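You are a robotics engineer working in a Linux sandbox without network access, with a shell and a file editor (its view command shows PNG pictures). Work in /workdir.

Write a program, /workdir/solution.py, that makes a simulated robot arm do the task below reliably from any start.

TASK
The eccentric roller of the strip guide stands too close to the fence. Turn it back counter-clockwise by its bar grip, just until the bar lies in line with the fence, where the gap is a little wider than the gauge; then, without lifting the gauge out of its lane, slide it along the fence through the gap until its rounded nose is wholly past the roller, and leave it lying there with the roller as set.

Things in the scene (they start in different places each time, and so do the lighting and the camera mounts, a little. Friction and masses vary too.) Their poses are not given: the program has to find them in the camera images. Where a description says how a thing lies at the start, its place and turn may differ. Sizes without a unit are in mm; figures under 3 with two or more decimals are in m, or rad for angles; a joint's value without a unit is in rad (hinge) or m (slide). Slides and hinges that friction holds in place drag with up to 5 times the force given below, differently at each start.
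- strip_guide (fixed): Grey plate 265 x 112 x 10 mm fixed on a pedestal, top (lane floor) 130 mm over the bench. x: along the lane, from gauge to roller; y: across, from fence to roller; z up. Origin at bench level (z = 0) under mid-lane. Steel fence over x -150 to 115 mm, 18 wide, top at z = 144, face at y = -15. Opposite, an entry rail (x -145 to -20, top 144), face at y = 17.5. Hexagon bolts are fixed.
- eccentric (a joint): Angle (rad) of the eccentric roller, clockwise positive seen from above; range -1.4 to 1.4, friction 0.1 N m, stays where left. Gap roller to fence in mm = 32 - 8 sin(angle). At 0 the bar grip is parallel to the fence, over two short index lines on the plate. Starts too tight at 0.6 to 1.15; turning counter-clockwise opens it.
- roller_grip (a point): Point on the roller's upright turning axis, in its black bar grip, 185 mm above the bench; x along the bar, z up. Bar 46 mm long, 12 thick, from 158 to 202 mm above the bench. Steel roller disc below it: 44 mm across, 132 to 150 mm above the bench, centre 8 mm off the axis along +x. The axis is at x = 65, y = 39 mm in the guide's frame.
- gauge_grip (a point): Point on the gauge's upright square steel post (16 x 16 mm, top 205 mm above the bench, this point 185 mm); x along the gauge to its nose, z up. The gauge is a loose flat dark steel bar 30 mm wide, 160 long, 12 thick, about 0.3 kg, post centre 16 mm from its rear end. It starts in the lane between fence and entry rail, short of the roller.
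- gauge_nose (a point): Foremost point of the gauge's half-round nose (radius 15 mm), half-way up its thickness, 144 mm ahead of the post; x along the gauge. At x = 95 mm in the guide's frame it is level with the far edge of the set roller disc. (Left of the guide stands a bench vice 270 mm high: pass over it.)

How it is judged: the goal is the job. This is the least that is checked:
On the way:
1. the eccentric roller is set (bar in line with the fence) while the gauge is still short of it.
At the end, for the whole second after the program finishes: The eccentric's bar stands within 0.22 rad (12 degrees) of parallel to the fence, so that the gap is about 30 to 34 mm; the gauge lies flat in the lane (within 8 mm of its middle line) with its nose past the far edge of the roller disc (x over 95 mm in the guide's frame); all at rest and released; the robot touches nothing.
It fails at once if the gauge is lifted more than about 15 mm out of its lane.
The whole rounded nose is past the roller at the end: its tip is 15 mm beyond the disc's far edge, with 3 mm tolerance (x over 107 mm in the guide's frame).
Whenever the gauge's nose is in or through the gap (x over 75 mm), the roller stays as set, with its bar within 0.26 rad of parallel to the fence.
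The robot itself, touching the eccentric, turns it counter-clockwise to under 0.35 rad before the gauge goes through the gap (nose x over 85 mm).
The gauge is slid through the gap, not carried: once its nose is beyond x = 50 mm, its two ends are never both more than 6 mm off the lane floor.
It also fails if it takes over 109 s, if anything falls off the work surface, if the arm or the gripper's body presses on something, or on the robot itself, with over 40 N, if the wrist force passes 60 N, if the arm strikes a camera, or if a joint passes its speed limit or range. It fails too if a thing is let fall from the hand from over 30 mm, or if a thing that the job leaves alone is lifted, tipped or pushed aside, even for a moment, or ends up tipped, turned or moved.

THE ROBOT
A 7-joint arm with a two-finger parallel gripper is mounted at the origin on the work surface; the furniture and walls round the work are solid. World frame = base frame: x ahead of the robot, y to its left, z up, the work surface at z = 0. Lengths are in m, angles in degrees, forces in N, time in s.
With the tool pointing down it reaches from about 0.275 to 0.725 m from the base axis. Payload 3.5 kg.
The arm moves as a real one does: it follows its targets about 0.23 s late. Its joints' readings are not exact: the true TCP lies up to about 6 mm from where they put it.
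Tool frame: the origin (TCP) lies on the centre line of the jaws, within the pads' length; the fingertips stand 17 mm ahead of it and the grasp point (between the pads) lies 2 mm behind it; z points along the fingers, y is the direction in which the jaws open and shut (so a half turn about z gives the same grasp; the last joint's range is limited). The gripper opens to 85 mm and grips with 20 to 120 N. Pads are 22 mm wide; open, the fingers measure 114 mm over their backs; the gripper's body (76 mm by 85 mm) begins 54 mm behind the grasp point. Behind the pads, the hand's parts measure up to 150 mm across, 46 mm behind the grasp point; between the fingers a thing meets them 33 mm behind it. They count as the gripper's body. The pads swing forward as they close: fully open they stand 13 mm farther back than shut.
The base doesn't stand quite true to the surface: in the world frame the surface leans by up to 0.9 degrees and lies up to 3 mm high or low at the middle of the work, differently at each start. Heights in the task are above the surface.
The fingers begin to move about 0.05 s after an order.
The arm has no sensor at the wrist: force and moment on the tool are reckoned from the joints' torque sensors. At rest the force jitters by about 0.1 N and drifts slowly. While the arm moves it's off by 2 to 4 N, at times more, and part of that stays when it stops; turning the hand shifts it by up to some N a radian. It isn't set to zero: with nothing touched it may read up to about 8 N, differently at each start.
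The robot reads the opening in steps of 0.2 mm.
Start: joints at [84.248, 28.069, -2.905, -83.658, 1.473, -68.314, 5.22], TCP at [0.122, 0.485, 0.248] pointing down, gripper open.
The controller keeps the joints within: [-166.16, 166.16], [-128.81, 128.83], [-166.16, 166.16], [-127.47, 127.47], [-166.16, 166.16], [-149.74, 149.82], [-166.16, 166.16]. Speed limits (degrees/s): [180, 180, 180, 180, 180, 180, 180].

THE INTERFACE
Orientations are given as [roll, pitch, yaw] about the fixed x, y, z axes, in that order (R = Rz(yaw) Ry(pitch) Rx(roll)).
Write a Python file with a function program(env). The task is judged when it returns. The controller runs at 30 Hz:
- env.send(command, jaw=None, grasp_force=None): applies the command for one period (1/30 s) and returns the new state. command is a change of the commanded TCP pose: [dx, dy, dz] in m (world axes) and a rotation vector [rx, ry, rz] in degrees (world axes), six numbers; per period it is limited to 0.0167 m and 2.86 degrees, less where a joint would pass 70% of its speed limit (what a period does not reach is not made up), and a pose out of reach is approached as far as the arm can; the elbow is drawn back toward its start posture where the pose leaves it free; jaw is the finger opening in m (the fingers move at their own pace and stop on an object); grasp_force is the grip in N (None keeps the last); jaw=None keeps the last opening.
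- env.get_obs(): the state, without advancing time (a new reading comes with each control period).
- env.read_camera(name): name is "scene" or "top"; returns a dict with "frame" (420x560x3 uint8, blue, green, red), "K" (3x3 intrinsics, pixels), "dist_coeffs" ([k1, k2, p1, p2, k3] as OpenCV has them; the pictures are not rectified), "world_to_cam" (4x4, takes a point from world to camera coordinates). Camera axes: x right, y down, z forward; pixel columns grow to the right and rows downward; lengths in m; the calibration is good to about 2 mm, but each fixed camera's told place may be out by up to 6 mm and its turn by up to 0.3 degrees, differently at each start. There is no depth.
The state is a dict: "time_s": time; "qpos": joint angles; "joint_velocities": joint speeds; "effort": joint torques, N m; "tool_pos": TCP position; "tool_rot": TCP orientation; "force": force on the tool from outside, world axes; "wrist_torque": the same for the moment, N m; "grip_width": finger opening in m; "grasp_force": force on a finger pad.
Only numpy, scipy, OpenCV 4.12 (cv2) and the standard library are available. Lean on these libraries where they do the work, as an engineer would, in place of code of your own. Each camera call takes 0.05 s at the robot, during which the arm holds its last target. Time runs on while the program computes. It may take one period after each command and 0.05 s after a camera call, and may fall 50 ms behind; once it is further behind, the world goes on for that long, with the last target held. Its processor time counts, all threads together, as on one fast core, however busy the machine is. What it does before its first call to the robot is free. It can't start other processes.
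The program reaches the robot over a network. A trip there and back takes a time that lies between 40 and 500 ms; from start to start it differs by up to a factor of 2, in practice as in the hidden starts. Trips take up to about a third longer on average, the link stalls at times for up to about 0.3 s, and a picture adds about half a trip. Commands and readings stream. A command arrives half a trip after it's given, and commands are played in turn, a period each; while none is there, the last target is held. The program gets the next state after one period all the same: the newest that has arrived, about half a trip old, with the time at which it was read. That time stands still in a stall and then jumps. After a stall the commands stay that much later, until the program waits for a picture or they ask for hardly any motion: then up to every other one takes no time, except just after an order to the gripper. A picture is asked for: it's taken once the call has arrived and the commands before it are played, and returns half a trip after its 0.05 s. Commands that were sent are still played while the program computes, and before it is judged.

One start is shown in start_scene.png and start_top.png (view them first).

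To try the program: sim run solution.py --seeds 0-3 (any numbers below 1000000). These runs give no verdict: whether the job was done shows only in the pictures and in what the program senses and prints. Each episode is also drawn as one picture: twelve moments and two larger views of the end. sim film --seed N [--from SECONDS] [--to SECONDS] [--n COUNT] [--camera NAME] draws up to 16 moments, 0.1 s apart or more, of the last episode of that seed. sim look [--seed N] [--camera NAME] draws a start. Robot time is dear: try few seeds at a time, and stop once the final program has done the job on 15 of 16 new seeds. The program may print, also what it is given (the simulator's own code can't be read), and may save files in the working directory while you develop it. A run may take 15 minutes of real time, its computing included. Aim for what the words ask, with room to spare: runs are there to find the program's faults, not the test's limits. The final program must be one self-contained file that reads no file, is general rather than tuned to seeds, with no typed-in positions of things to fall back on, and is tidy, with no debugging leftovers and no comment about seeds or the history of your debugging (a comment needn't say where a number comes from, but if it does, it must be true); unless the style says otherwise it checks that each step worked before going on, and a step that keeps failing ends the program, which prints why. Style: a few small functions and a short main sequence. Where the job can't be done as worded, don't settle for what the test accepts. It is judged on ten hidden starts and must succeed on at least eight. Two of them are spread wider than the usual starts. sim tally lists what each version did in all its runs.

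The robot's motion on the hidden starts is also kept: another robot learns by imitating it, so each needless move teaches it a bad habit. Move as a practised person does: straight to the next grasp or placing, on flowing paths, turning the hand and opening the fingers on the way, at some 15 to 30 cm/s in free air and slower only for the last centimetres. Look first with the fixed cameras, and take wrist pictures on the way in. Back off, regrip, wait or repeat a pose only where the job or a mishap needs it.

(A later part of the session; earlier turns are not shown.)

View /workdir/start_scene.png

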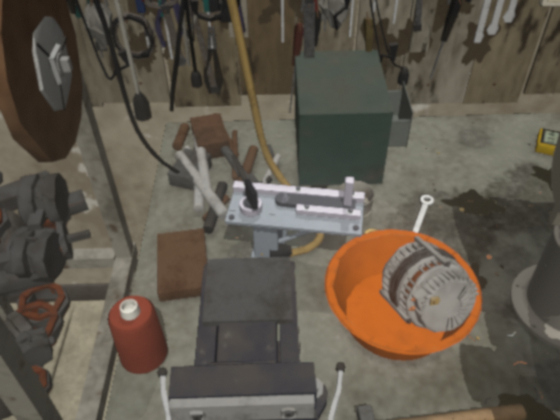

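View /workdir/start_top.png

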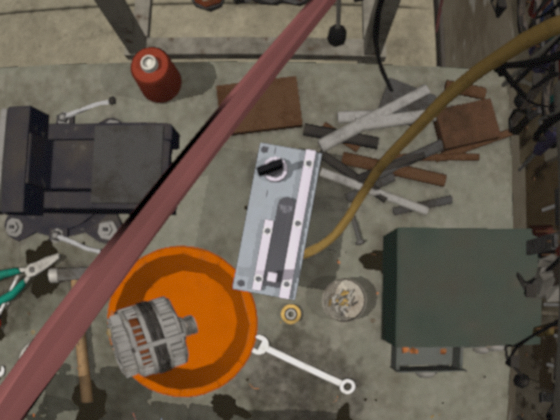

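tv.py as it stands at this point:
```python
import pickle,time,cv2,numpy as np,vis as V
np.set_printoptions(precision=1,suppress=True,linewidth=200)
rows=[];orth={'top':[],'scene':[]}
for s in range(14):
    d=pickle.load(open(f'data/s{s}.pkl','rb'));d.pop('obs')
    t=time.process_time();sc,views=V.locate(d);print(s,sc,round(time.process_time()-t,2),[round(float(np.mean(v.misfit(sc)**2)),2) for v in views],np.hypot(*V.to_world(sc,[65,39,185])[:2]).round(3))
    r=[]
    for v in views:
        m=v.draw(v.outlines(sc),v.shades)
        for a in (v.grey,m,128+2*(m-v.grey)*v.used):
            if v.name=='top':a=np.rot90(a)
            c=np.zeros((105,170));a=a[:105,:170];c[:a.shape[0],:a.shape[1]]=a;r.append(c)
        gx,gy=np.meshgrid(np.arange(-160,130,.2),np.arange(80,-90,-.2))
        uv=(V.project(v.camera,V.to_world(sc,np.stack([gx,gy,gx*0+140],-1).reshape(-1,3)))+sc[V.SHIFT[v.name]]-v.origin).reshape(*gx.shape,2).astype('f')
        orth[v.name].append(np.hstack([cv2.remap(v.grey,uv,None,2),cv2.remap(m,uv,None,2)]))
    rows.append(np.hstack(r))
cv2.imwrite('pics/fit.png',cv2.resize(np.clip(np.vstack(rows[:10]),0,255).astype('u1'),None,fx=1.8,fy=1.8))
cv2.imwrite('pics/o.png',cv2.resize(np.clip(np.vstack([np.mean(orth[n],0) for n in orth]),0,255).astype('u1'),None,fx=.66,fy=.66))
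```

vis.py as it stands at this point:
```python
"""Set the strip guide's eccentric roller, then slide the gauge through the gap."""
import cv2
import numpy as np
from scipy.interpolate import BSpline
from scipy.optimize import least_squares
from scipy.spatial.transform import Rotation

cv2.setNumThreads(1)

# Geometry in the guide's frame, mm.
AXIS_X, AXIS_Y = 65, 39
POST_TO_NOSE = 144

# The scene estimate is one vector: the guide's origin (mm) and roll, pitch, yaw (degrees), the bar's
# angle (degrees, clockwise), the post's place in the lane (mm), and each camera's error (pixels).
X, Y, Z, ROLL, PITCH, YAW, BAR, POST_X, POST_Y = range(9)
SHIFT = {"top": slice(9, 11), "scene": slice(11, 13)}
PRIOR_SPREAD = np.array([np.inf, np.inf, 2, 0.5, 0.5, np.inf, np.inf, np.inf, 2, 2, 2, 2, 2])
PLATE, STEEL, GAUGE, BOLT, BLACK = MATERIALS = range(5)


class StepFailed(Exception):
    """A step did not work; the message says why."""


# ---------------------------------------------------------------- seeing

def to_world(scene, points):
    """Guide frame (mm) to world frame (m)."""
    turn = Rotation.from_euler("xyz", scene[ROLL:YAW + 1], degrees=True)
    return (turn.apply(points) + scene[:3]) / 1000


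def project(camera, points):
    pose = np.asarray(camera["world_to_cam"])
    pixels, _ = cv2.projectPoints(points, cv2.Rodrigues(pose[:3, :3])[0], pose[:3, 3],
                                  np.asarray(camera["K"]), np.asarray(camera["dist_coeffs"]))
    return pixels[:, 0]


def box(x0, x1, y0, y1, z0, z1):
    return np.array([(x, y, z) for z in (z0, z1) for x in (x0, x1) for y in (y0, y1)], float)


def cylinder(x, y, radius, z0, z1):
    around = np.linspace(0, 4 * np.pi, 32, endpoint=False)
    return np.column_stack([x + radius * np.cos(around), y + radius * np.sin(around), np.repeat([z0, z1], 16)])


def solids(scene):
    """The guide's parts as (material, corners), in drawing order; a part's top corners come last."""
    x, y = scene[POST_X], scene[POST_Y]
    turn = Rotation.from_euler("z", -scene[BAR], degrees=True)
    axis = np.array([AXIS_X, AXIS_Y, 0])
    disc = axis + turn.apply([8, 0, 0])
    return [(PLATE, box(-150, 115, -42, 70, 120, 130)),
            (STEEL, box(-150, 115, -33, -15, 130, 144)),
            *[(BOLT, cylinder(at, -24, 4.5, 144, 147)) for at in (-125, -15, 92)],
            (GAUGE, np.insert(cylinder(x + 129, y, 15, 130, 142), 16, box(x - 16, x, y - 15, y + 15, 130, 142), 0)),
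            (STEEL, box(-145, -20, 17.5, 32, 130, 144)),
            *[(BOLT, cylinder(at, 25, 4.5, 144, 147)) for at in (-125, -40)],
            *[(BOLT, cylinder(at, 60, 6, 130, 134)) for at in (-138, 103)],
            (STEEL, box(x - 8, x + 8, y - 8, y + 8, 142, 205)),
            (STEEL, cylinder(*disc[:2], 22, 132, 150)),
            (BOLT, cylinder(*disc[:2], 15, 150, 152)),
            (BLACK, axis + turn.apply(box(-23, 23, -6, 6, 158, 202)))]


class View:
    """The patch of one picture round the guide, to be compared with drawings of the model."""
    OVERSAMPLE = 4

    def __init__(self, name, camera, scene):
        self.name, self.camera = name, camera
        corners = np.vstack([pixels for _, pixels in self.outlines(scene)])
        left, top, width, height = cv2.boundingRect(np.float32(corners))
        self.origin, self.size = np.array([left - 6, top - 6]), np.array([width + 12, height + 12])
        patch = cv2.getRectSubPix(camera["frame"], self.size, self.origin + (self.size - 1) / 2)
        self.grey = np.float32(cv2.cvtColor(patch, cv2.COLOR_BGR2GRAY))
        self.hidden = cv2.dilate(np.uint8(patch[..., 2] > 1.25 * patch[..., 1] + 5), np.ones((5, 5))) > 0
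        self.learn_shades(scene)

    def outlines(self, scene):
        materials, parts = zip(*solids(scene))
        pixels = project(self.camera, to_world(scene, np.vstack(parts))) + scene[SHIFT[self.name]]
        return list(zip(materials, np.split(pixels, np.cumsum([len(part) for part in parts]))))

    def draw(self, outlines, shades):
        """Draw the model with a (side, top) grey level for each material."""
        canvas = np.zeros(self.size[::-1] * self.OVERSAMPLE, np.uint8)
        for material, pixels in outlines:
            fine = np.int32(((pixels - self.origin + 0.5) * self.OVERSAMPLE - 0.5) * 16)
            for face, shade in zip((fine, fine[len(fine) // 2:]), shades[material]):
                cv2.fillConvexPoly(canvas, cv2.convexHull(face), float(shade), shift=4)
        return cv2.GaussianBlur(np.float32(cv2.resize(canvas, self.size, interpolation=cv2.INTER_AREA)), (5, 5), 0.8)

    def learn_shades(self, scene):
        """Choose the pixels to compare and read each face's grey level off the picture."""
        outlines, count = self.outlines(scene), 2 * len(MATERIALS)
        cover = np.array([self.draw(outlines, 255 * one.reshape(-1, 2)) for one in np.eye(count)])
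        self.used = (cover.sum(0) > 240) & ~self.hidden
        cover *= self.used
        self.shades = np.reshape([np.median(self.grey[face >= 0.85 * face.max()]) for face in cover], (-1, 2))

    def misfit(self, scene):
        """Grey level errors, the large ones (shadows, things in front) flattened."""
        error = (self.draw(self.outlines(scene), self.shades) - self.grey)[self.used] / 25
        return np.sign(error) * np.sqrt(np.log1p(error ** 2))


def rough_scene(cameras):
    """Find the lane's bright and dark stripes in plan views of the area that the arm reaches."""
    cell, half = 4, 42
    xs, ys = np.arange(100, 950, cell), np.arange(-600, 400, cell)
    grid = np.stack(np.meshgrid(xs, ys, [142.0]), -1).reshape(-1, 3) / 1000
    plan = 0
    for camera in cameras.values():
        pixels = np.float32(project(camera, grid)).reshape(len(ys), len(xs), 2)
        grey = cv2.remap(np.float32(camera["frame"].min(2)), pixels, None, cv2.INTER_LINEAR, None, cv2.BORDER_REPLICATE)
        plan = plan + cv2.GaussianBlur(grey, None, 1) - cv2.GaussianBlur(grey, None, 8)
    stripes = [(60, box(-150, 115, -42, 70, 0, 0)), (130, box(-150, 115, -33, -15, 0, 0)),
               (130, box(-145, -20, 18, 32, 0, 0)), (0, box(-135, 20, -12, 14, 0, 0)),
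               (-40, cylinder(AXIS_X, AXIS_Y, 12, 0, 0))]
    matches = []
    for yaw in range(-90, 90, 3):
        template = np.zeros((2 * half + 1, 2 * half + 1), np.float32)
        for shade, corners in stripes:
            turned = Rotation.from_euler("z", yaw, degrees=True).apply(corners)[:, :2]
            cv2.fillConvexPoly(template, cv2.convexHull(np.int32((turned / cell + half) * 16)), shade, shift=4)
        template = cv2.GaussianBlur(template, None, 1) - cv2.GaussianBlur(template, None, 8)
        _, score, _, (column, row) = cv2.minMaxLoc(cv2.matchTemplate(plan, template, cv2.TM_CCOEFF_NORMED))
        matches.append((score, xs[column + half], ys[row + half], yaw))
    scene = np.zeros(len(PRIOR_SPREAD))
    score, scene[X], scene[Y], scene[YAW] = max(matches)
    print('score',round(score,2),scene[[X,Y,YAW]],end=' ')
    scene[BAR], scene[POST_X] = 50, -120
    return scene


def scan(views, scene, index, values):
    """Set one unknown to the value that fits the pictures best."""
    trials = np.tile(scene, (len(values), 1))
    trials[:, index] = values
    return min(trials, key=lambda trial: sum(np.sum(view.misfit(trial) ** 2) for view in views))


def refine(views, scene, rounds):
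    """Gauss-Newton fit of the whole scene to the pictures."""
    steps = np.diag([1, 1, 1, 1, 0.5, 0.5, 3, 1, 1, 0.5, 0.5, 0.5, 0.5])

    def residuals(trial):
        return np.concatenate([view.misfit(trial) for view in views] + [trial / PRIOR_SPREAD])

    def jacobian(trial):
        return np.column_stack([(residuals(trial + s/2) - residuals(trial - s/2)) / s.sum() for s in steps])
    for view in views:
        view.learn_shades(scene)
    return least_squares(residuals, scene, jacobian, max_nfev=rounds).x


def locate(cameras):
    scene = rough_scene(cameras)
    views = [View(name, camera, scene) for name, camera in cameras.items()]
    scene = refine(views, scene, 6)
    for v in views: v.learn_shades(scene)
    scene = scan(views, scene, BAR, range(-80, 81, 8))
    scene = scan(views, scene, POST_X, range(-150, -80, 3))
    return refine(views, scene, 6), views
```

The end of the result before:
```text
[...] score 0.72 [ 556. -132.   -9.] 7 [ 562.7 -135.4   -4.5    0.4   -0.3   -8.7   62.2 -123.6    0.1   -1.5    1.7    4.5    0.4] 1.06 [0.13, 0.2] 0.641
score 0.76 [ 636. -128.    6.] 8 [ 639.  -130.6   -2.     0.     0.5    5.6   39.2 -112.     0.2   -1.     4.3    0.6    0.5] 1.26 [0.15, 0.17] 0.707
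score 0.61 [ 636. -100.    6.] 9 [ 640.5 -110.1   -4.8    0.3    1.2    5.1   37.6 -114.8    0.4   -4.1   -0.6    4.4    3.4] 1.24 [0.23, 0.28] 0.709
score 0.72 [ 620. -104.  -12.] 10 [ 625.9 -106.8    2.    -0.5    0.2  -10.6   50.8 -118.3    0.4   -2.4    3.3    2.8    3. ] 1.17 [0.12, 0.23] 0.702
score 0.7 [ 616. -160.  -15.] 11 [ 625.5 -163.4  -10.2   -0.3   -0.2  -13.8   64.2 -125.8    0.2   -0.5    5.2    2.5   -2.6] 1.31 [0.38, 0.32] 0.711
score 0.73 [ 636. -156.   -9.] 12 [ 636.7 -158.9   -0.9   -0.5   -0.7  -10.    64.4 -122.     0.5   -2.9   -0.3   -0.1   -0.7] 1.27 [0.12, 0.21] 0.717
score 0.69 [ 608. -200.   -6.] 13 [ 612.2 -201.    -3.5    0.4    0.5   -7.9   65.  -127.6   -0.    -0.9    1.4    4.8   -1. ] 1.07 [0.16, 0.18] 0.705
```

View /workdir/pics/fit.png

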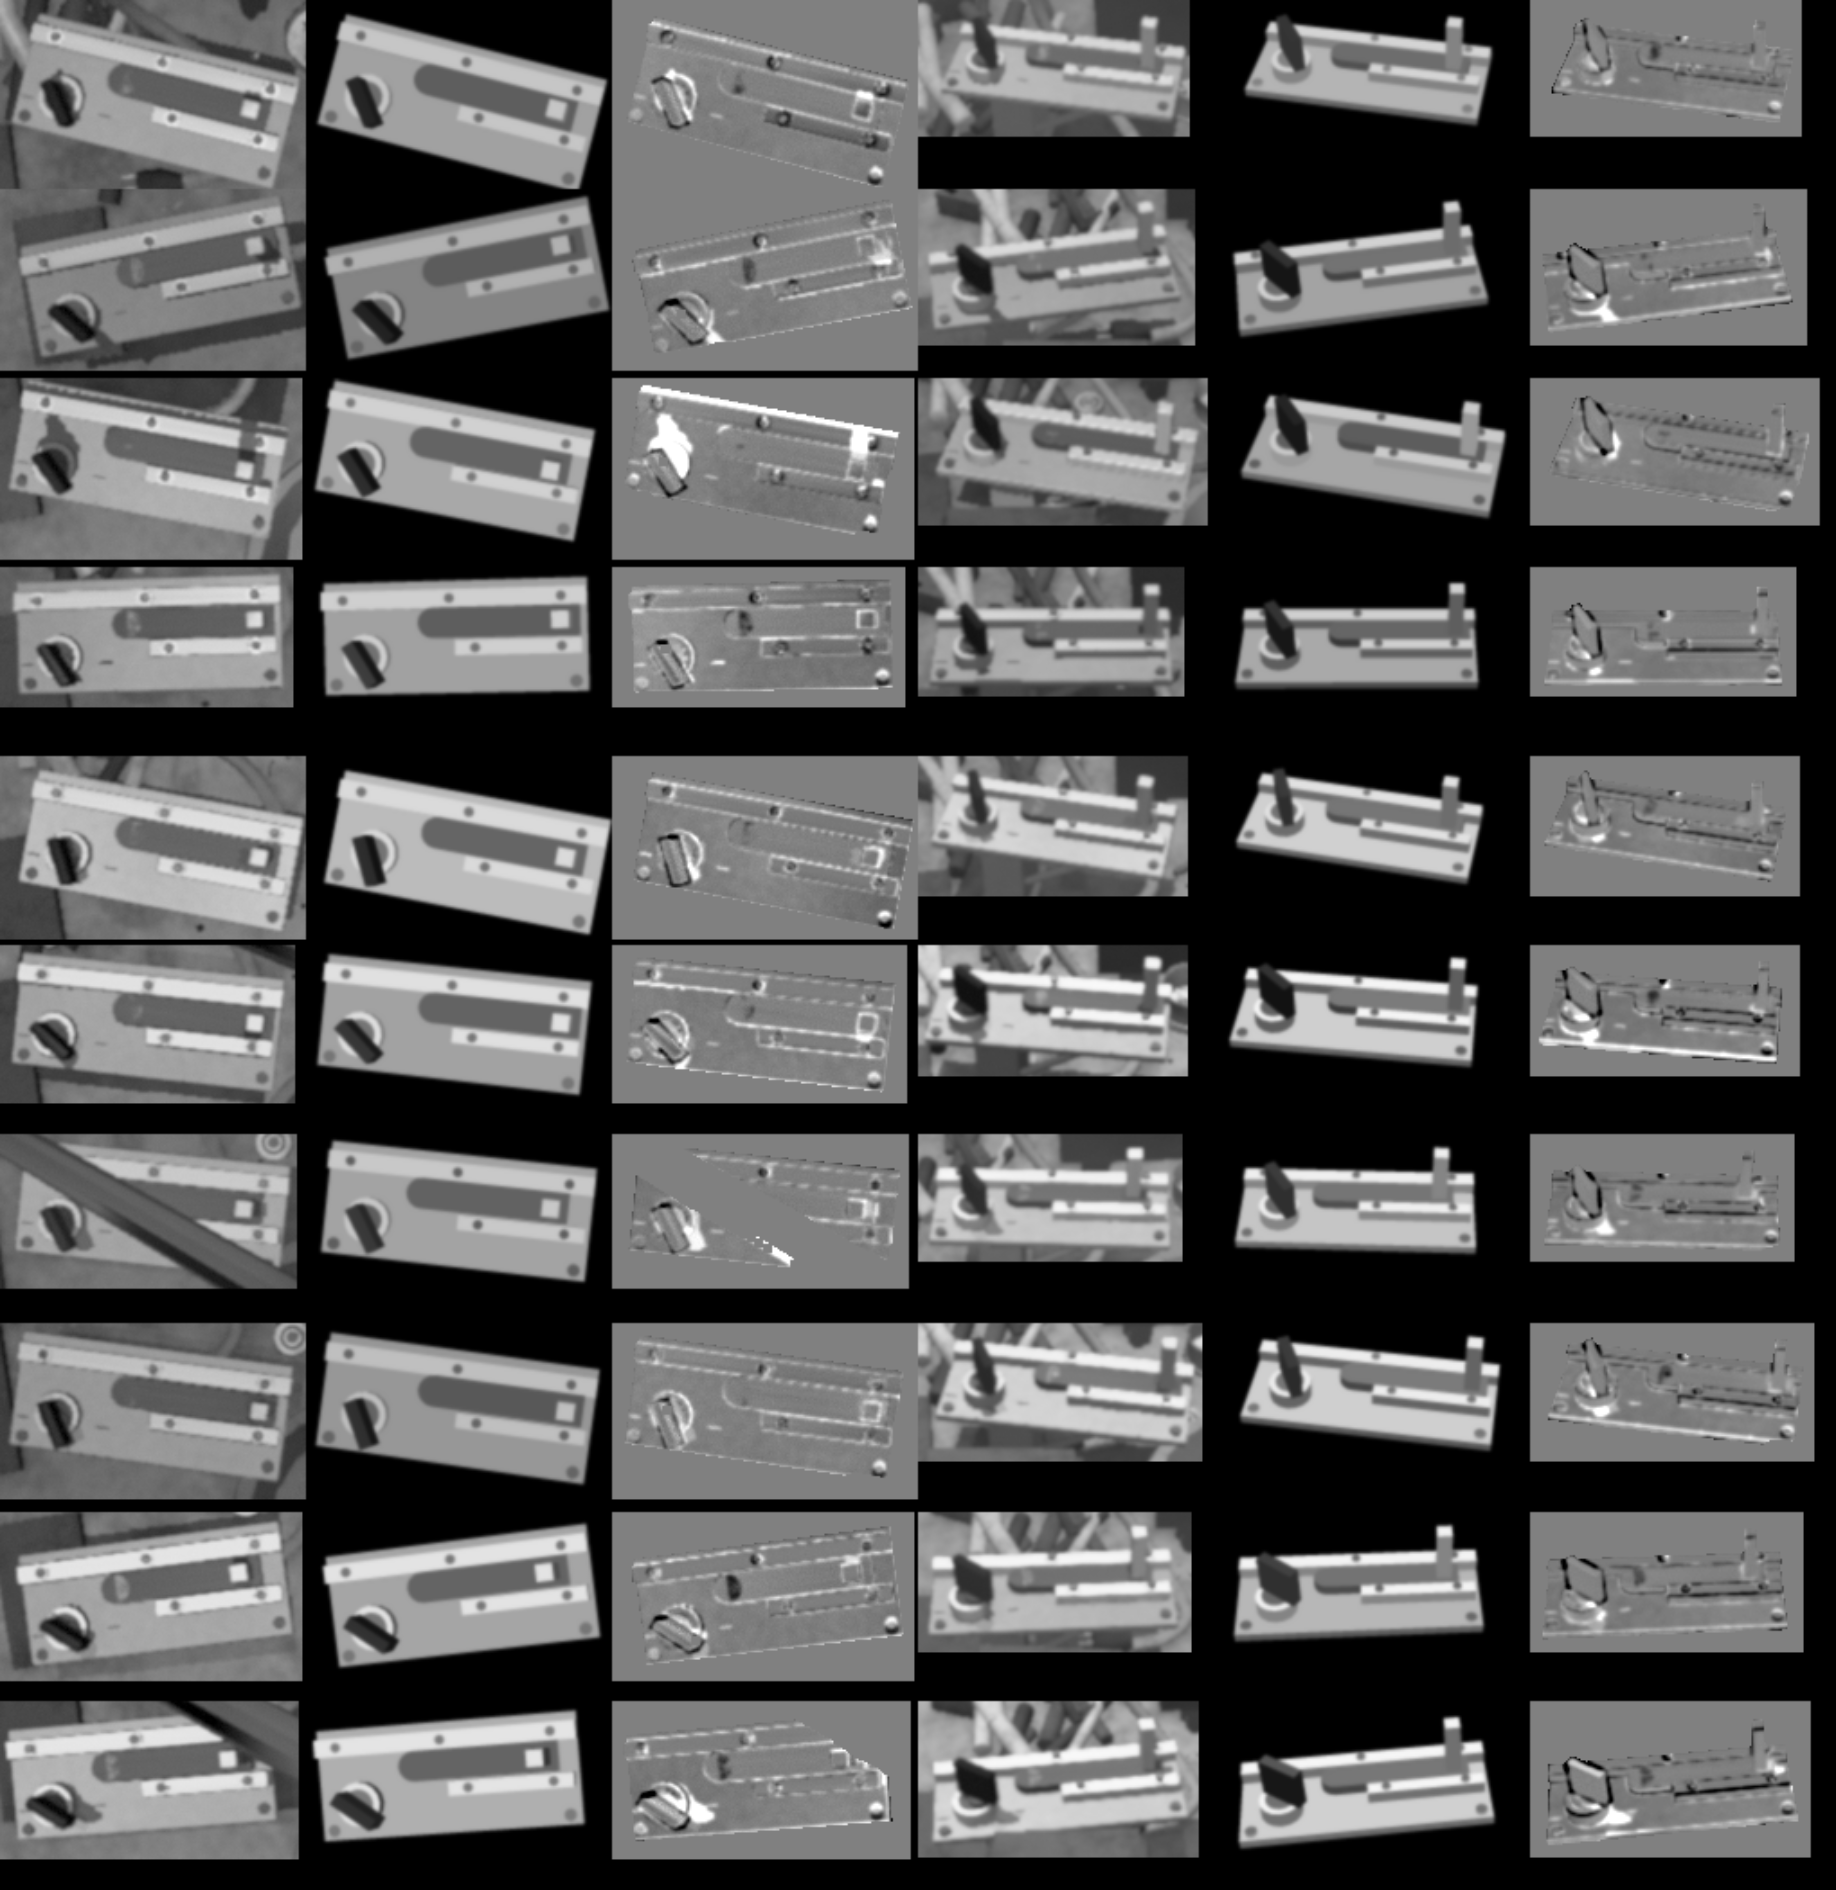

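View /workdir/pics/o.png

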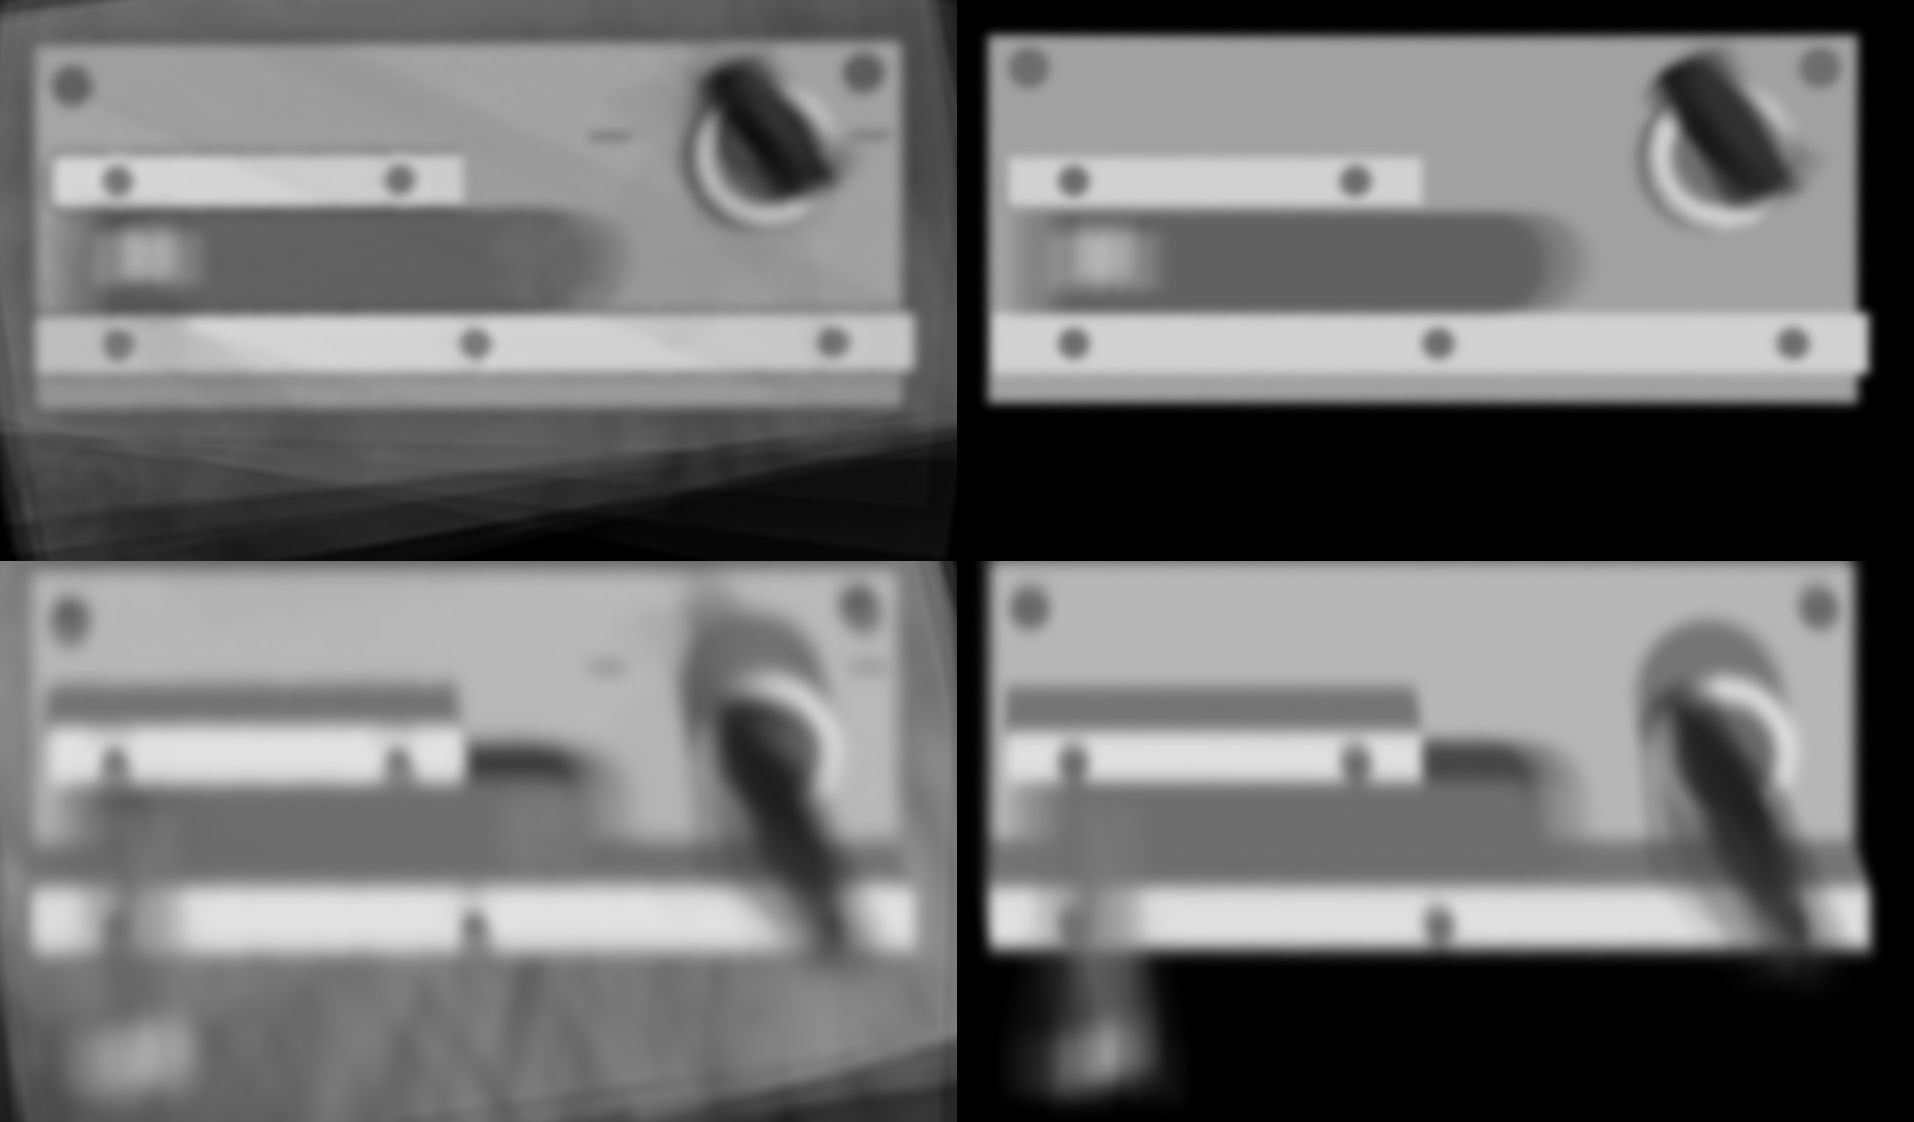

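```bash
cd /workdir; python3 - <<'E'
s=open('vis.py').read()
s=s.replace("-42, 70","-44, 68").replace("(-125, -15, 92)","(-125, -17, 91)").replace("17.5, 32, 130","17.5, 32.5, 130")
s=s.replace("cylinder(at, 60, 6, 130, 134)) for at in (-138, 103)","cylinder(*at, 6, 130, 134)) for at in ((-137, 55), (102, 58))").replace("(5, 5), 0.8)","(5, 5), 0.9)")
s=s.replace("PRIOR_SPREAD = np.array([np.inf, np.inf, 2, 0.5, 0.5, np.inf, np.inf, np.inf, 2, 2, 2, 2, 2])\n","FIT_STEPS = np.array([1, 0.5, 0.5, 3, 1, 1, 0.5, 0.5, 0.5, 0.5])  # for derivatives, from ROLL onward\n")
s=s.replace("np.zeros(len(PRIOR_SPREAD))","np.zeros(ROLL + len(FIT_STEPS))")
s=s[:s.index("def refine")]+'''def refine(views, scene):
    """Fit everything but the origin to the pictures; the cameras' shifts stand in for that."""
    def residuals(free):
        trial = np.r_[scene[:ROLL], free]
        return np.concatenate([view.misfit(trial) for view in views] + [4 * trial[[ROLL, PITCH]]])

    def jacobian(free):
        return np.transpose([residuals(free + s) - residuals(free - s) for s in np.diag(FIT_STEPS / 2)]) / FIT_STEPS
    return np.r_[scene[:ROLL], least_squares(residuals, scene[ROLL:], jacobian, max_nfev=6).x]


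def triangulate(cameras, scene):
    """Move the origin so that it explains as much of the cameras' shifts as it can."""
    def centre_pixels(origin):
        centre = to_world(np.r_[origin, scene[ROLL:]], [[0, 0, 150]])
        return np.concatenate([project(cameras[name], centre)[0] for name in SHIFT])
    seen = centre_pixels(scene[:ROLL]) + scene[POST_Y + 1:]
    origin = least_squares(lambda origin: np.r_[seen - centre_pixels(origin), origin[Z]], scene[:ROLL]).x
    return np.r_[origin, scene[ROLL:POST_Y + 1], seen - centre_pixels(origin)]


def locate(cameras):
    scene = rough_scene(cameras)
    scene = triangulate(cameras, refine([View(*item, scene) for item in cameras.items()], scene))
    views = [View(*item, scene) for item in cameras.items()]
    scene = scan(views, scene, BAR, range(-80, 81, 8))
    scene = scan(views, scene, POST_X, range(-150, -80, 3))
    return triangulate(cameras, refine(views, scene)), views
'''
open('vis.py','w').write(s)
E
OMP_NUM_THREADS=1 python3 tv.py
cat vis.py > exp.py; cat >> exp.py <<'E'
import pickle
def program(env):
    cams={n:env.read_camera(n) for n in SHIFT}
    sc,_=locate(cams)
    o=env.get_obs(); L=[]
    cur=np.r_[o['tool_pos'],o['tool_rot'][2]]
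    def step(p,jaw=None,f=None):
        nonlocal cur
        d=p-cur;cur=p.copy()
        o=env.send([*d[:3],0,0,d[3]],jaw,f);L.append(np.r_[o['time_s'],cur,o['tool_pos'],o['tool_rot'],o['force'],o['wrist_torque'],o['grip_width'],o['grasp_force'],o['qpos']]);return o
    def go(P,T,jaw=None):
        P=np.vstack([cur,P]);k=len(P)-1;b=BSpline([0]*(k+1)+[1]*(k+1),P,k)
        for u in np.linspace(0,1,int(T*30)): step(b(u*u*(3-2*u)),jaw)
    g=np.r_[to_world(sc,[65,39,187]),sc[YAW]-sc[BAR]];up=np.array([0,0,1,0])
    go([cur*.7+g*.3+.12*up,g+.14*up,g+.1*up,g],4.5,.05)
    for i in range(30):step(cur)
    for i in range(45):step(cur,max(0,.05-i*.0015),20)
    a=np.radians(g[3]);n=np.array([-np.sin(a),np.cos(a),0,0]);t=np.array([np.cos(a),np.sin(a),0,0])
    for d in (n,-n,-n,n,t,-t,up,-up):
        step(cur+.002*d)
        for i in range(25):step(cur)
    np.save('log.npy',L)
E
sim run exp.py --seeds 1
cat > pl.py <<'E'
import numpy as np
np.set_printoptions(precision=1,suppress=True,linewidth=220)
L=np.load('log.npy');a=np.radians(L[-1,4]);R=np.array([[np.cos(a),np.sin(a),0],[-np.sin(a),np.cos(a),0],[0,0,1]])
for i in list(range(0,130,8))+list(range(130,len(L),3)):
    r=L[i];print(i,round(r[0],2),R@(r[1:4]-L[-1,1:4])*1e3,R@(r[5:8]-L[-1,1:4])*1e3,r[8:11],round(r[4],1),'F',R@r[11:14],round(r[16],2),round(r[17]*1e3,1),round(r[18],1))
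print(L[-1,19:])
E
python3 pl.py; python3 -c "import matplotlib"
```

```text
score 0.72 [ 556. -240.  -15.] 0 [ 556.  -240.8    0.2    0.     0.6  -14.4   54.2 -112.2   -0.2   -0.1   -2.4    2.8   -0.3] 0.84 [0.17, 0.07] 0.668
score 0.65 [ 656. -132.    9.] 1 [ 652.9 -131.6   -0.3    0.3    0.6   10.1   56.3 -122.6    0.1    0.4    2.    -2.2    0.4] 0.82 [0.14, 0.14] 0.717
score 0.68 [ 576. -120.  -12.] 2 [ 576.5 -122.1   -1.     0.7   -0.1  -12.2   47.8 -116.5    0.3    1.9   -1.8    1.9    3. ] 0.97 [0.41, 0.11] 0.655
score 0.71 [ 612. -188.    0.] 3 [ 614.4 -190.8   -0.5   -0.2   -0.8    0.5   61.5 -126.9   -0.     0.8    0.8   -0.9    1.2] 0.94 [0.16, 0.11] 0.693
score 0.68 [ 588. -196.  -12.] 4 [ 586.8 -197.     0.5   -0.6    0.9  -12.5   63.8 -116.8    0.8   -0.9    1.4   -1.6   -1.7] 0.92 [0.15, 0.09] 0.684
score 0.68 [ 580. -172.   -6.] 5 [ 577.9 -171.1   -0.     0.4    0.4   -7.2   41.1 -127.8   -0.    -0.1    1.8   -2.    -0.3] 0.87 [0.15, 0.22] 0.664
score 0.63 [ 544. -168.   -3.] 6 [ 540.8 -168.5   -0.    -0.4    0.6   -4.6   57.9 -110.2   -0.1   -0.1    1.1   -1.3   -0.1] 0.81 [0.19, 0.14] 0.625
score 0.71 [ 556. -132.   -9.] 7 [ 556.8 -132.5   -0.2    0.2   -0.3   -8.6   62.3 -123.4    0.     0.4   -1.5    1.7    0.8] 0.95 [0.11, 0.13] 0.634
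score 0.75 [ 636. -128.    6.] 8 [ 634.5 -129.2   -0.2   -0.5    0.3    5.7   40.3 -111.7    0.1    0.3    1.6   -1.8    0.2] 0.89 [0.13, 0.13] 0.701
score 0.6 [ 636. -100.    6.] 9 [ 637.2 -102.4   -0.5   -0.2    0.9    5.4   40.8 -114.6    0.3    1.    -2.6    2.8    1.7] 1.04 [0.19, 0.21] 0.703
score 0.72 [ 620. -100.   -9.] 10 [ 620.5 -100.3   -0.1    0.1    0.4  -10.5   51.4 -118.6    0.3    0.2   -0.1    0.1    0.3] 0.88 [0.11, 0.18] 0.697
score 0.69 [ 616. -160.  -15.] 11 [ 617.4 -161.7   -0.2   -0.1   -0.4  -13.7   64.8 -124.3    0.3    0.3    1.2   -1.4    0.3] 1.03 [0.41, 0.31] 0.702
score 0.72 [ 636. -156.   -9.] 12 [ 636.7 -155.4    0.5   -0.5   -0.7   -9.9   64.4 -122.1    0.5   -0.9   -0.2    0.1   -1.5] 0.86 [0.1, 0.13] 0.717
score 0.69 [ 608. -200.   -6.] 13 [ 606.5 -200.8    0.2   -0.     0.4   -7.8   65.2 -127.4    0.1   -0.2   -1.7    2.    -0.2] 0.87 [0.14, 0.13] 0.699
seed 1: ran (16.98 s, 0.46 s of it while the program computed)
  peaks (forces smoothed over 0.04 s; joint_speed as a share of its limit): {'wrist_N': 33.9, 'joint_speed': 0.3}
  printed:
    score 0.65 [ 656. -132.    9.] 
seed 1 drawn, picture: /workdir/pics/film_15_1.png
1 run
0 1.42 [-819.4  -34.    61.8] [-819.4  -34.    61.8] [-179.9    0.    76. ] 76.0 F [ 3.  -2.9 -1.3] -0.17 85.3 0.0
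8 1.68 [-809.1  -33.6   65.9] [-819.4  -34.    61.8] [-179.9    0.    76. ] 74.5 F [ 3.1 -3.  -1.3] -0.17 85.3 0.0
16 1.94 [-777.8  -32.3   76.6] [-819.4  -34.1   61.8] [-179.9    0.    76. ] 69.8 F [ 3.  -2.9 -1.3] -0.16 63.9 0.0
24 2.2 [-724.1  -30.1   91. ] [-810.8  -32.3   66.2] [-180.    -0.2   74.7] 61.8 F [ 2.2 -3.2 -3.3] -0.14 50.0 0.0
32 2.49 [-647.3  -26.9  105.9] [-777.8  -31.3   76.7] [180.   -0.   69.9] 50.3 F [ 0.7 -2.9 -2.4] -0.05 50.0 0.0
40 2.69 [-551.   -22.9  118.3] [-742.6  -29.6   86.6] [180.   -0.   64.7] 36.0 F [ 1.3 -3.  -1.9] -0.14 50.0 0.0
48 3.02 [-442.3  -18.4  126.2] [-658.5  -25.5  104.2] [-180.    -0.1   52.1] 19.8 F [ 1.5 -3.8 -0.4] -0.19 50.0 0.0
56 3.29 [-331.4  -13.8  128.5] [-562.8  -22.4  117.4] [-179.9   -0.    37.8] 3.2 F [ 0.6 -6.  -0.9] -0.26 50.0 0.0
64 3.55 [-229.    -9.5  125. ] [-460.7  -17.8  126. ] [-179.9   -0.    22.4] -12.1 F [-0.5 -4.5 -2.1] -0.2 50.0 0.0
72 3.82 [-143.6   -6.   115.9] [-350.2  -13.9  129.6] [179.9  -0.    5.9] -24.8 F [-1.8 -5.8 -2.4] -0.25 50.0 0.0
80 4.09 [-80.   -3.3 102.2] [-249.3   -9.8  127. ] [179.9   0.1  -9.3] -34.3 F [-2.9 -6.5 -3. ] -0.42 50.0 0.0
88 4.34 [-38.3  -1.6  85. ] [-166.1   -6.4  118.9] [179.9   0.1 -21.6] -40.5 F [-6.  -7.5 -2.6] -0.56 50.0 0.0
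96 4.61 [-15.   -0.6  65.6] [-96.3  -4.  105.6] [179.8   0.2 -31.8] -44.0 F [-5.5 -7.3  0.2] -0.62 50.0 0.0
104 4.88 [-4.4 -0.2 45.6] [-48.4  -2.3  88.6] [179.7   0.2 -38.8] -45.6 F [-4.8 -6.1 -0.1] -0.57 50.0 0.0
112 5.16 [-0.8 -0.  27. ] [-18.6  -1.2  67.9] [179.7   0.2 -43.2] -46.1 F [-6.5 -5.2  0.8] -0.56 50.0 0.0
120 5.42 [-0.1 -0.  11.9] [-5.8 -1.1 48.4] [179.9   0.3 -45.3] -46.2 F [-5.6 -6.   0.5] -0.62 50.0 0.0
128 5.66 [-0.  -0.   2.3] [-0.9 -1.  31. ] [179.7   0.2 -46. ] -46.2 F [-6.9 -6.3 -0.4] -0.68 50.0 0.0
130 5.74 [-0. -0.  1.] [ 0.2 -1.1 25.7] [179.7   0.1 -46.2] -46.2 F [-6.  -6.5  0.5] -0.66 50.0 0.0
133 5.84 [-0.  -0.   0.1] [ 0.3 -0.6 19.3] [179.8   0.2 -46.2] -46.2 F [-5.6 -6.3 -0.4] -0.64 50.0 0.0
136 5.94 [0. 0. 0.] [ 0.6 -0.7 13.8] [179.7   0.2 -46.3] -46.2 F [-6.7 -6.2 -0.4] -0.64 50.0 0.0
139 6.05 [0. 0. 0.] [ 1.  -0.5  9.4] [179.8   0.1 -46.3] -46.2 F [-6.2 -6.3 -0.4] -0.64 50.0 0.0
142 6.14 [0. 0. 0.] [ 1.4 -0.5  6.8] [179.9   0.  -46.3] -46.2 F [-6.6 -6.4 -1. ] -0.66 50.0 0.0
145 6.26 [0. 0. 0.] [1.  0.2 3.5] [180.    0.1 -46.3] -46.2 F [-7.4 -6.5 -0.8] -0.7 50.0 0.0
148 6.35 [0. 0. 0.] [0.9 0.5 1.7] [180.    0.1 -46.3] -46.2 F [-7.5 -7.1 -1.3] -0.74 50.0 0.0
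151 6.45 [0. 0. 0.] [1.1 0.5 0.9] [180.    0.  -46.3] -46.2 F [-7.6 -6.8 -0.9] -0.72 50.0 0.0
154 6.53 [0. 0. 0.] [1.2 0.5 0.7] [-180.     0.   -46.3] -46.2 F [-7.2 -6.6 -1. ] -0.7 50.0 0.0
157 6.63 [0. 0. 0.] [1.2 0.6 0.5] [-180.     0.   -46.3] -46.2 F [-7.1 -6.2 -0.9] -0.67 50.0 0.0
160 6.72 [0. 0. 0.] [1.2 0.6 0.4] [-180.     0.   -46.3] -46.2 F [-7.1 -6.3 -0.8] -0.67 50.0 0.0
163 6.86 [0. 0. 0.] [1.2 0.6 0.3] [-180.     0.   -46.3] -46.2 F [-7.2 -6.1 -0.8] -0.66 50.0 0.0
166 6.96 [0. 0. 0.] [1.2 0.6 0.3] [-180.     0.   -46.3] -46.2 F [-7.2 -6.1 -0.8] -0.65 50.0 0.0
169 7.01 [0. 0. 0.] [1.2 0.6 0.3] [-180.     0.   -46.3] -46.2 F [-7.  -6.1 -0.8] -0.64 50.0 0.0
172 7.15 [0. 0. 0.] [1.2 0.6 0.3] [-180.     0.   -46.3] -46.2 F [-7.  -6.2 -0.8] -0.65 50.0 0.0
175 7.23 [0. 0. 0.] [1.2 0.6 0.3] [-180.     0.   -46.3] -46.2 F [-7.  -6.2 -0.8] -0.65 50.0 0.0
178 7.34 [0. 0. 0.] [1.2 0.6 0.3] [-180.     0.   -46.3] -46.2 F [-7.1 -6.1 -0.8] -0.67 50.0 0.0
181 7.44 [0. 0. 0.] [1.2 0.6 0.3] [-180.     0.   -46.3] -46.2 F [-7.1 -6.4 -0.8] -0.66 45.6 0.0
184 7.56 [0. 0. 0.] [1.2 0.6 0.3] [-180.     0.   -46.3] -46.2 F [-7.1 -6.3 -0.8] -0.67 40.2 0.0
187 7.62 [0. 0. 0.] [1.2 0.6 0.3] [-180.     0.   -46.3] -46.2 F [-7.1 -6.2 -0.9] -0.69 37.0 0.0
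190 7.74 [0. 0. 0.] [1.2 0.6 0.3] [-180.     0.   -46.3] -46.2 F [-7.  -6.2 -0.7] -0.67 32.2 0.0
193 7.84 [0. 0. 0.] [1.2 0.6 0.3] [-180.     0.   -46.3] -46.2 F [-7.1 -6.2 -0.7] -0.68 27.7 0.0
196 7.94 [0. 0. 0.] [ 1.3 -1.2  0.4] [179.8   0.  -46.3] -46.2 F [-11.  -13.8   3.4] -0.6 23.2 3.7
199 8.05 [0. 0. 0.] [ 1.4 -3.5  0.6] [179.5   0.1 -46.4] -46.2 F [-14.5 -22.    7.5] -0.48 18.3 9.2
202 8.15 [0. 0. 0.] [ 1.4 -5.6  0.7] [179.3   0.2 -46.4] -46.2 F [-17.6 -27.3   9.6] -0.35 13.8 12.3
205 8.24 [0. 0. 0.] [ 1.4 -5.8  0.7] [179.3   0.2 -46.4] -46.2 F [-16.1 -26.4   8.6] -0.3 12.9 19.0
208 8.35 [0. 0. 0.] [ 1.4 -5.8  0.7] [179.3   0.2 -46.4] -46.2 F [-14.8 -25.    7.2] -0.3 12.9 18.7
211 8.46 [0. 2. 0.] [ 1.4 -5.8  0.7] [179.3   0.2 -46.4] -46.2 F [-14.9 -24.9   7.2] -0.3 12.9 18.7
214 8.53 [0. 2. 0.] [ 1.4 -5.8  0.7] [179.3   0.2 -46.4] -46.2 F [-14.9 -24.8   7.3] -0.32 12.9 18.7
217 8.63 [0. 2. 0.] [ 1.4 -5.8  0.7] [179.3   0.2 -46.4] -46.2 F [-14.9 -24.9   7.3] -0.3 12.9 18.7
220 8.76 [0. 2. 0.] [ 1.4 -5.8  0.7] [179.3   0.2 -46.4] -46.2 F [-14.9 -24.8   7.2] -0.31 12.9 18.7
223 8.86 [0. 2. 0.] [ 1.4 -5.8  0.7] [179.3   0.2 -46.4] -46.2 F [-15.5 -25.3   6.1] -0.31 12.9 18.7
226 8.96 [0. 2. 0.] [ 1.3 -5.7  0.7] [179.2   0.2 -46.4] -46.2 F [-16.6 -28.6   8.2] -0.34 12.8 18.7
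229 9.05 [0. 2. 0.] [ 1.1 -5.5  0.7] [179.1   0.2 -46.4] -46.2 F [-16.8 -30.    5.6] -0.36 12.3 19.0
232 9.13 [0. 2. 0.] [ 1.2 -5.5  0.7] [179.1   0.2 -46.4] -46.2 F [-17.8 -30.9   6.7] -0.39 12.3 19.2
235 9.25 [0. 2. 0.] [ 1.2 -5.5  0.7] [179.1   0.2 -46.5] -46.2 F [-20.2 -32.    8.9] -0.4 12.3 19.2
238 9.36 [0. 0. 0.] [ 1.2 -5.4  0.6] [179.1   0.3 -46.5] -46.2 F [-22.  -32.9  10.3] -0.42 12.3 19.0
241 9.46 [0. 0. 0.] [ 1.2 -5.5  0.6] [179.1   0.3 -46.5] -46.2 F [-20.8 -32.1   9.8] -0.4 12.3 19.0
244 9.54 [0. 0. 0.] [ 1.2 -5.5  0.7] [179.1   0.3 -46.5] -46.2 F [-20.  -31.4   9.3] -0.39 12.3 19.0
247 9.59 [0. 0. 0.] [ 1.2 -5.5  0.6] [179.1   0.3 -46.5] -46.2 F [-19.6 -31.    9. ] -0.4 12.3 19.0
250 9.74 [0. 0. 0.] [ 1.1 -5.5  0.6] [179.1   0.3 -46.5] -46.2 F [-18.7 -29.9  10.1] -0.38 12.3 19.0
253 9.86 [0. 0. 0.] [ 1.2 -5.6  0.7] [179.1   0.2 -46.4] -46.2 F [-18.6 -26.7   7.7] -0.43 12.3 19.0
256 9.95 [0. 0. 0.] [ 1.2 -5.6  0.7] [179.2   0.2 -46.4] -46.2 F [-18.4 -24.9   6.6] -0.44 12.3 19.0
259 10.05 [0. 0. 0.] [ 1.1 -5.6  0.7] [179.2   0.2 -46.4] -46.2 F [-17.3 -24.9   6.9] -0.43 12.3 19.0
262 10.14 [-0. -2.  0.] [ 1.1 -5.6  0.7] [179.3   0.2 -46.4] -46.2 F [-16.1 -25.3   7. ] -0.42 12.3 19.0
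265 10.23 [-0. -2.  0.] [ 1.1 -5.6  0.7] [179.3   0.2 -46.4] -46.2 F [-16.2 -24.9   7.1] -0.42 12.3 19.0
268 10.31 [-0. -2.  0.] [ 1.1 -5.6  0.7] [179.3   0.2 -46.4] -46.2 F [-16. -25.   7.] -0.43 12.3 19.0
271 10.42 [-0. -2.  0.] [ 1.1 -5.6  0.7] [179.3   0.2 -46.4] -46.2 F [-16.  -24.9   7.1] -0.42 12.3 19.0
274 10.52 [-0. -2.  0.] [ 1.1 -5.6  0.7] [179.3   0.2 -46.4] -46.2 F [-15.9 -25.    7.1] -0.41 12.3 19.0
277 10.62 [-0. -2.  0.] [ 1.1 -5.6  0.7] [179.3   0.2 -46.4] -46.2 F [-16.1 -24.    7.7] -0.41 12.3 19.0
280 10.75 [-0. -2.  0.] [ 1.1 -5.7  0.7] [179.4   0.1 -46.3] -46.2 F [-15.  -21.2   5.9] -0.43 12.1 18.9
283 10.85 [-0. -2.  0.] [ 1.1 -5.7  0.7] [179.4   0.1 -46.3] -46.2 F [-14.6 -19.7   5.6] -0.4 12.1 19.0
286 10.95 [-0. -2.  0.] [ 1.1 -5.7  0.7] [179.4   0.1 -46.3] -46.2 F [-14.4 -18.7   5.3] -0.39 12.1 19.0
289 11.03 [0. 0. 0.] [ 1.1 -5.7  0.7] [179.4   0.1 -46.3] -46.2 F [-14.5 -17.8   5.3] -0.39 12.1 19.0
292 11.14 [0. 0. 0.] [ 1.1 -5.7  0.7] [179.5   0.1 -46.3] -46.2 F [-13.6 -18.3   5.3] -0.38 12.1 19.1
295 11.25 [0. 0. 0.] [ 1.1 -5.7  0.7] [179.5   0.1 -46.3] -46.2 F [-12.8 -18.8   5.4] -0.37 12.1 19.2
298 11.34 [0. 0. 0.] [ 1.1 -5.7  0.7] [179.5   0.1 -46.4] -46.2 F [-12.4 -19.    5.3] -0.36 12.1 19.3
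301 11.46 [0. 0. 0.] [ 1.1 -5.7  0.7] [179.5   0.1 -46.4] -46.2 F [-13.1 -19.3   5.4] -0.37 12.1 19.4
304 11.53 [0. 0. 0.] [ 1.1 -5.7  0.7] [179.4   0.1 -46.3] -46.2 F [-13.  -21.9   3.9] -0.37 12.1 19.3
307 11.66 [0. 0. 0.] [ 1.1 -5.6  0.7] [179.4   0.2 -46.3] -46.2 F [-12.8 -23.7  -1.2] -0.36 12.1 19.4
310 11.73 [0. 0. 0.] [ 1.1 -5.6  0.7] [179.3   0.1 -46.3] -46.2 F [-12.8 -24.5  -1. ] -0.34 12.1 19.7
313 11.86 [0. 0. 0.] [ 1.1 -5.6  0.7] [179.3   0.1 -46.3] -46.2 F [-13.1 -25.3  -0.9] -0.36 12.1 19.9
316 11.95 [2. 0. 0.] [ 1.1 -5.6  0.7] [179.3   0.2 -46.3] -46.2 F [-13.6 -25.6  -0.5] -0.36 12.1 20.0
319 12.06 [2. 0. 0.] [ 1.1 -5.6  0.7] [179.3   0.2 -46.4] -46.2 F [-14.4 -26.    0.2] -0.35 12.1 20.2
322 12.15 [2. 0. 0.] [ 1.1 -5.6  0.7] [179.3   0.2 -46.4] -46.2 F [-15.  -26.4   0.6] -0.36 12.1 20.4
325 12.26 [2. 0. 0.] [ 1.1 -5.6  0.7] [179.3   0.2 -46.4] -46.2 F [-15.8 -26.7   1.3] -0.36 12.1 20.5
328 12.35 [2. 0. 0.] [ 1.1 -5.6  0.7] [179.3   0.2 -46.4] -46.2 F [-15.1 -25.9  -0.1] -0.36 12.1 20.3
331 12.42 [2. 0. 0.] [ 1.1 -5.6  0.7] [179.2   0.2 -46.3] -46.2 F [-17.2 -26.9   1.2] -0.4 12.1 20.6
334 12.49 [2. 0. 0.] [ 1.2 -5.6  0.7] [179.2   0.3 -46.4] -46.2 F [-19.6 -27.5   2.7] -0.39 12.1 21.0
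337 12.62 [2. 0. 0.] [ 1.2 -5.6  0.7] [179.2   0.3 -46.3] -46.2 F [-21.5 -28.2   3.8] -0.4 12.1 21.1
340 12.69 [0. 0. 0.] [ 1.2 -5.6  0.7] [179.2   0.4 -46.3] -46.2 F [-21.9 -28.3   3.9] -0.41 12.1 21.0
343 12.85 [0. 0. 0.] [ 1.2 -5.6  0.7] [179.2   0.4 -46.3] -46.2 F [-22.9 -28.7   4.6] -0.43 12.1 20.9
346 12.95 [0. 0. 0.] [ 1.2 -5.6  0.7] [179.2   0.4 -46.3] -46.2 F [-23.7 -29.1   5.3] -0.43 12.1 20.9
349 13.06 [0. 0. 0.] [ 1.2 -5.5  0.7] [179.2   0.4 -46.3] -46.2 F [-24.4 -29.7   5.8] -0.44 12.1 20.8
352 13.15 [0. 0. 0.] [ 1.2 -5.5  0.7] [179.2   0.4 -46.3] -46.2 F [-25.1 -30.1   6.3] -0.44 12.1 21.0
355 13.26 [0. 0. 0.] [ 1.2 -5.6  0.6] [179.2   0.4 -46.3] -46.2 F [-21.6 -28.1  10.5] -0.4 12.1 21.7
358 13.33 [0. 0. 0.] [ 1.2 -5.6  0.6] [179.2   0.3 -46.3] -46.2 F [-19.8 -27.6   9.1] -0.39 12.1 21.4
361 13.42 [0. 0. 0.] [ 1.1 -5.6  0.7] [179.2   0.2 -46.3] -46.2 F [-18.  -26.7   7.8] -0.38 12.1 21.1
364 13.54 [0. 0. 0.] [ 1.1 -5.6  0.7] [179.2   0.2 -46.3] -46.2 F [-16.7 -26.6   7.6] -0.35 12.1 21.1
367 13.62 [0. 0. 2.] [ 1.1 -5.6  0.7] [179.2   0.2 -46.3] -46.2 F [-16.8 -26.4   7.6] -0.34 12.1 21.1
370 13.74 [0. 0. 2.] [ 1.1 -5.6  0.7] [179.2   0.2 -46.3] -46.2 F [-16.7 -26.    7.6] -0.36 12.1 21.1
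373 13.85 [0. 0. 2.] [ 1.1 -5.6  0.7] [179.2   0.2 -46.3] -46.2 F [-16.8 -25.6   7.5] -0.34 12.1 21.1
376 13.94 [0. 0. 2.] [ 1.1 -5.6  0.7] [179.2   0.2 -46.3] -46.2 F [-16.8 -25.3   7.3] -0.35 12.1 21.1
379 14.06 [0. 0. 2.] [ 1.1 -5.6  0.7] [179.2   0.2 -46.4] -46.2 F [-16.7 -24.9   5.9] -0.35 12.1 21.0
382 14.15 [0. 0. 2.] [ 1.1 -5.6  0.7] [179.2   0.2 -46.3] -46.2 F [-14.1 -24.8   4. ] -0.32 12.1 20.7
385 14.22 [0. 0. 2.] [ 1.1 -5.6  0.7] [179.3   0.2 -46.4] -46.2 F [-12.7 -24.1   2.9] -0.33 12.1 20.5
388 14.35 [0. 0. 2.] [ 1.1 -5.6  0.7] [179.2   0.2 -46.3] -46.2 F [-12.7 -24.1   1.2] -0.36 12.1 20.4
391 14.42 [0. 0. 2.] [ 1.1 -5.6  0.7] [179.2   0.2 -46.4] -46.2 F [-12.6 -24.1   0.7] -0.34 12.1 20.4
394 14.54 [0. 0. 0.] [ 1.1 -5.6  0.7] [179.2   0.2 -46.4] -46.2 F [-12.8 -24.2   0.3] -0.35 12.1 20.3
397 14.66 [0. 0. 0.] [ 1.1 -5.6  0.7] [179.3   0.2 -46.4] -46.2 F [-13.  -24.3  -0.3] -0.35 12.1 20.3
400 14.74 [0. 0. 0.] [ 1.1 -5.6  0.7] [179.3   0.2 -46.4] -46.2 F [-13.2 -24.4  -0.4] -0.35 12.1 20.2
403 14.86 [0. 0. 0.] [ 1.1 -5.6  0.7] [179.3   0.2 -46.4] -46.2 F [-13.4 -24.5  -0.9] -0.34 12.1 20.3
406 14.92 [0. 0. 0.] [ 1.1 -5.6  0.7] [179.3   0.3 -46.4] -46.2 F [-13.8 -24.5  -0.7] -0.35 12.1 20.4
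409 14.99 [0. 0. 0.] [ 1.1 -5.6  0.7] [179.3   0.2 -46.4] -46.2 F [-14.  -24.3   1.2] -0.34 12.1 20.6
412 15.14 [0. 0. 0.] [ 1.1 -5.6  0.7] [179.3   0.2 -46.4] -46.2 F [-15.5 -26.    6.7] -0.37 12.1 21.2
415 15.25 [0. 0. 0.] [ 1.1 -5.6  0.7] [179.3   0.2 -46.4] -46.2 F [-15.8 -26.1   6.8] -0.35 12.1 21.2
[ -9.9  58.2  26.3 -34.1 -22.4 -91.3  50.8]
Traceback (most recent call last):
  File "<string>", line 1, in <module>
    import matplotlib
ModuleNotFoundError: No module named 'matplotlib'
```

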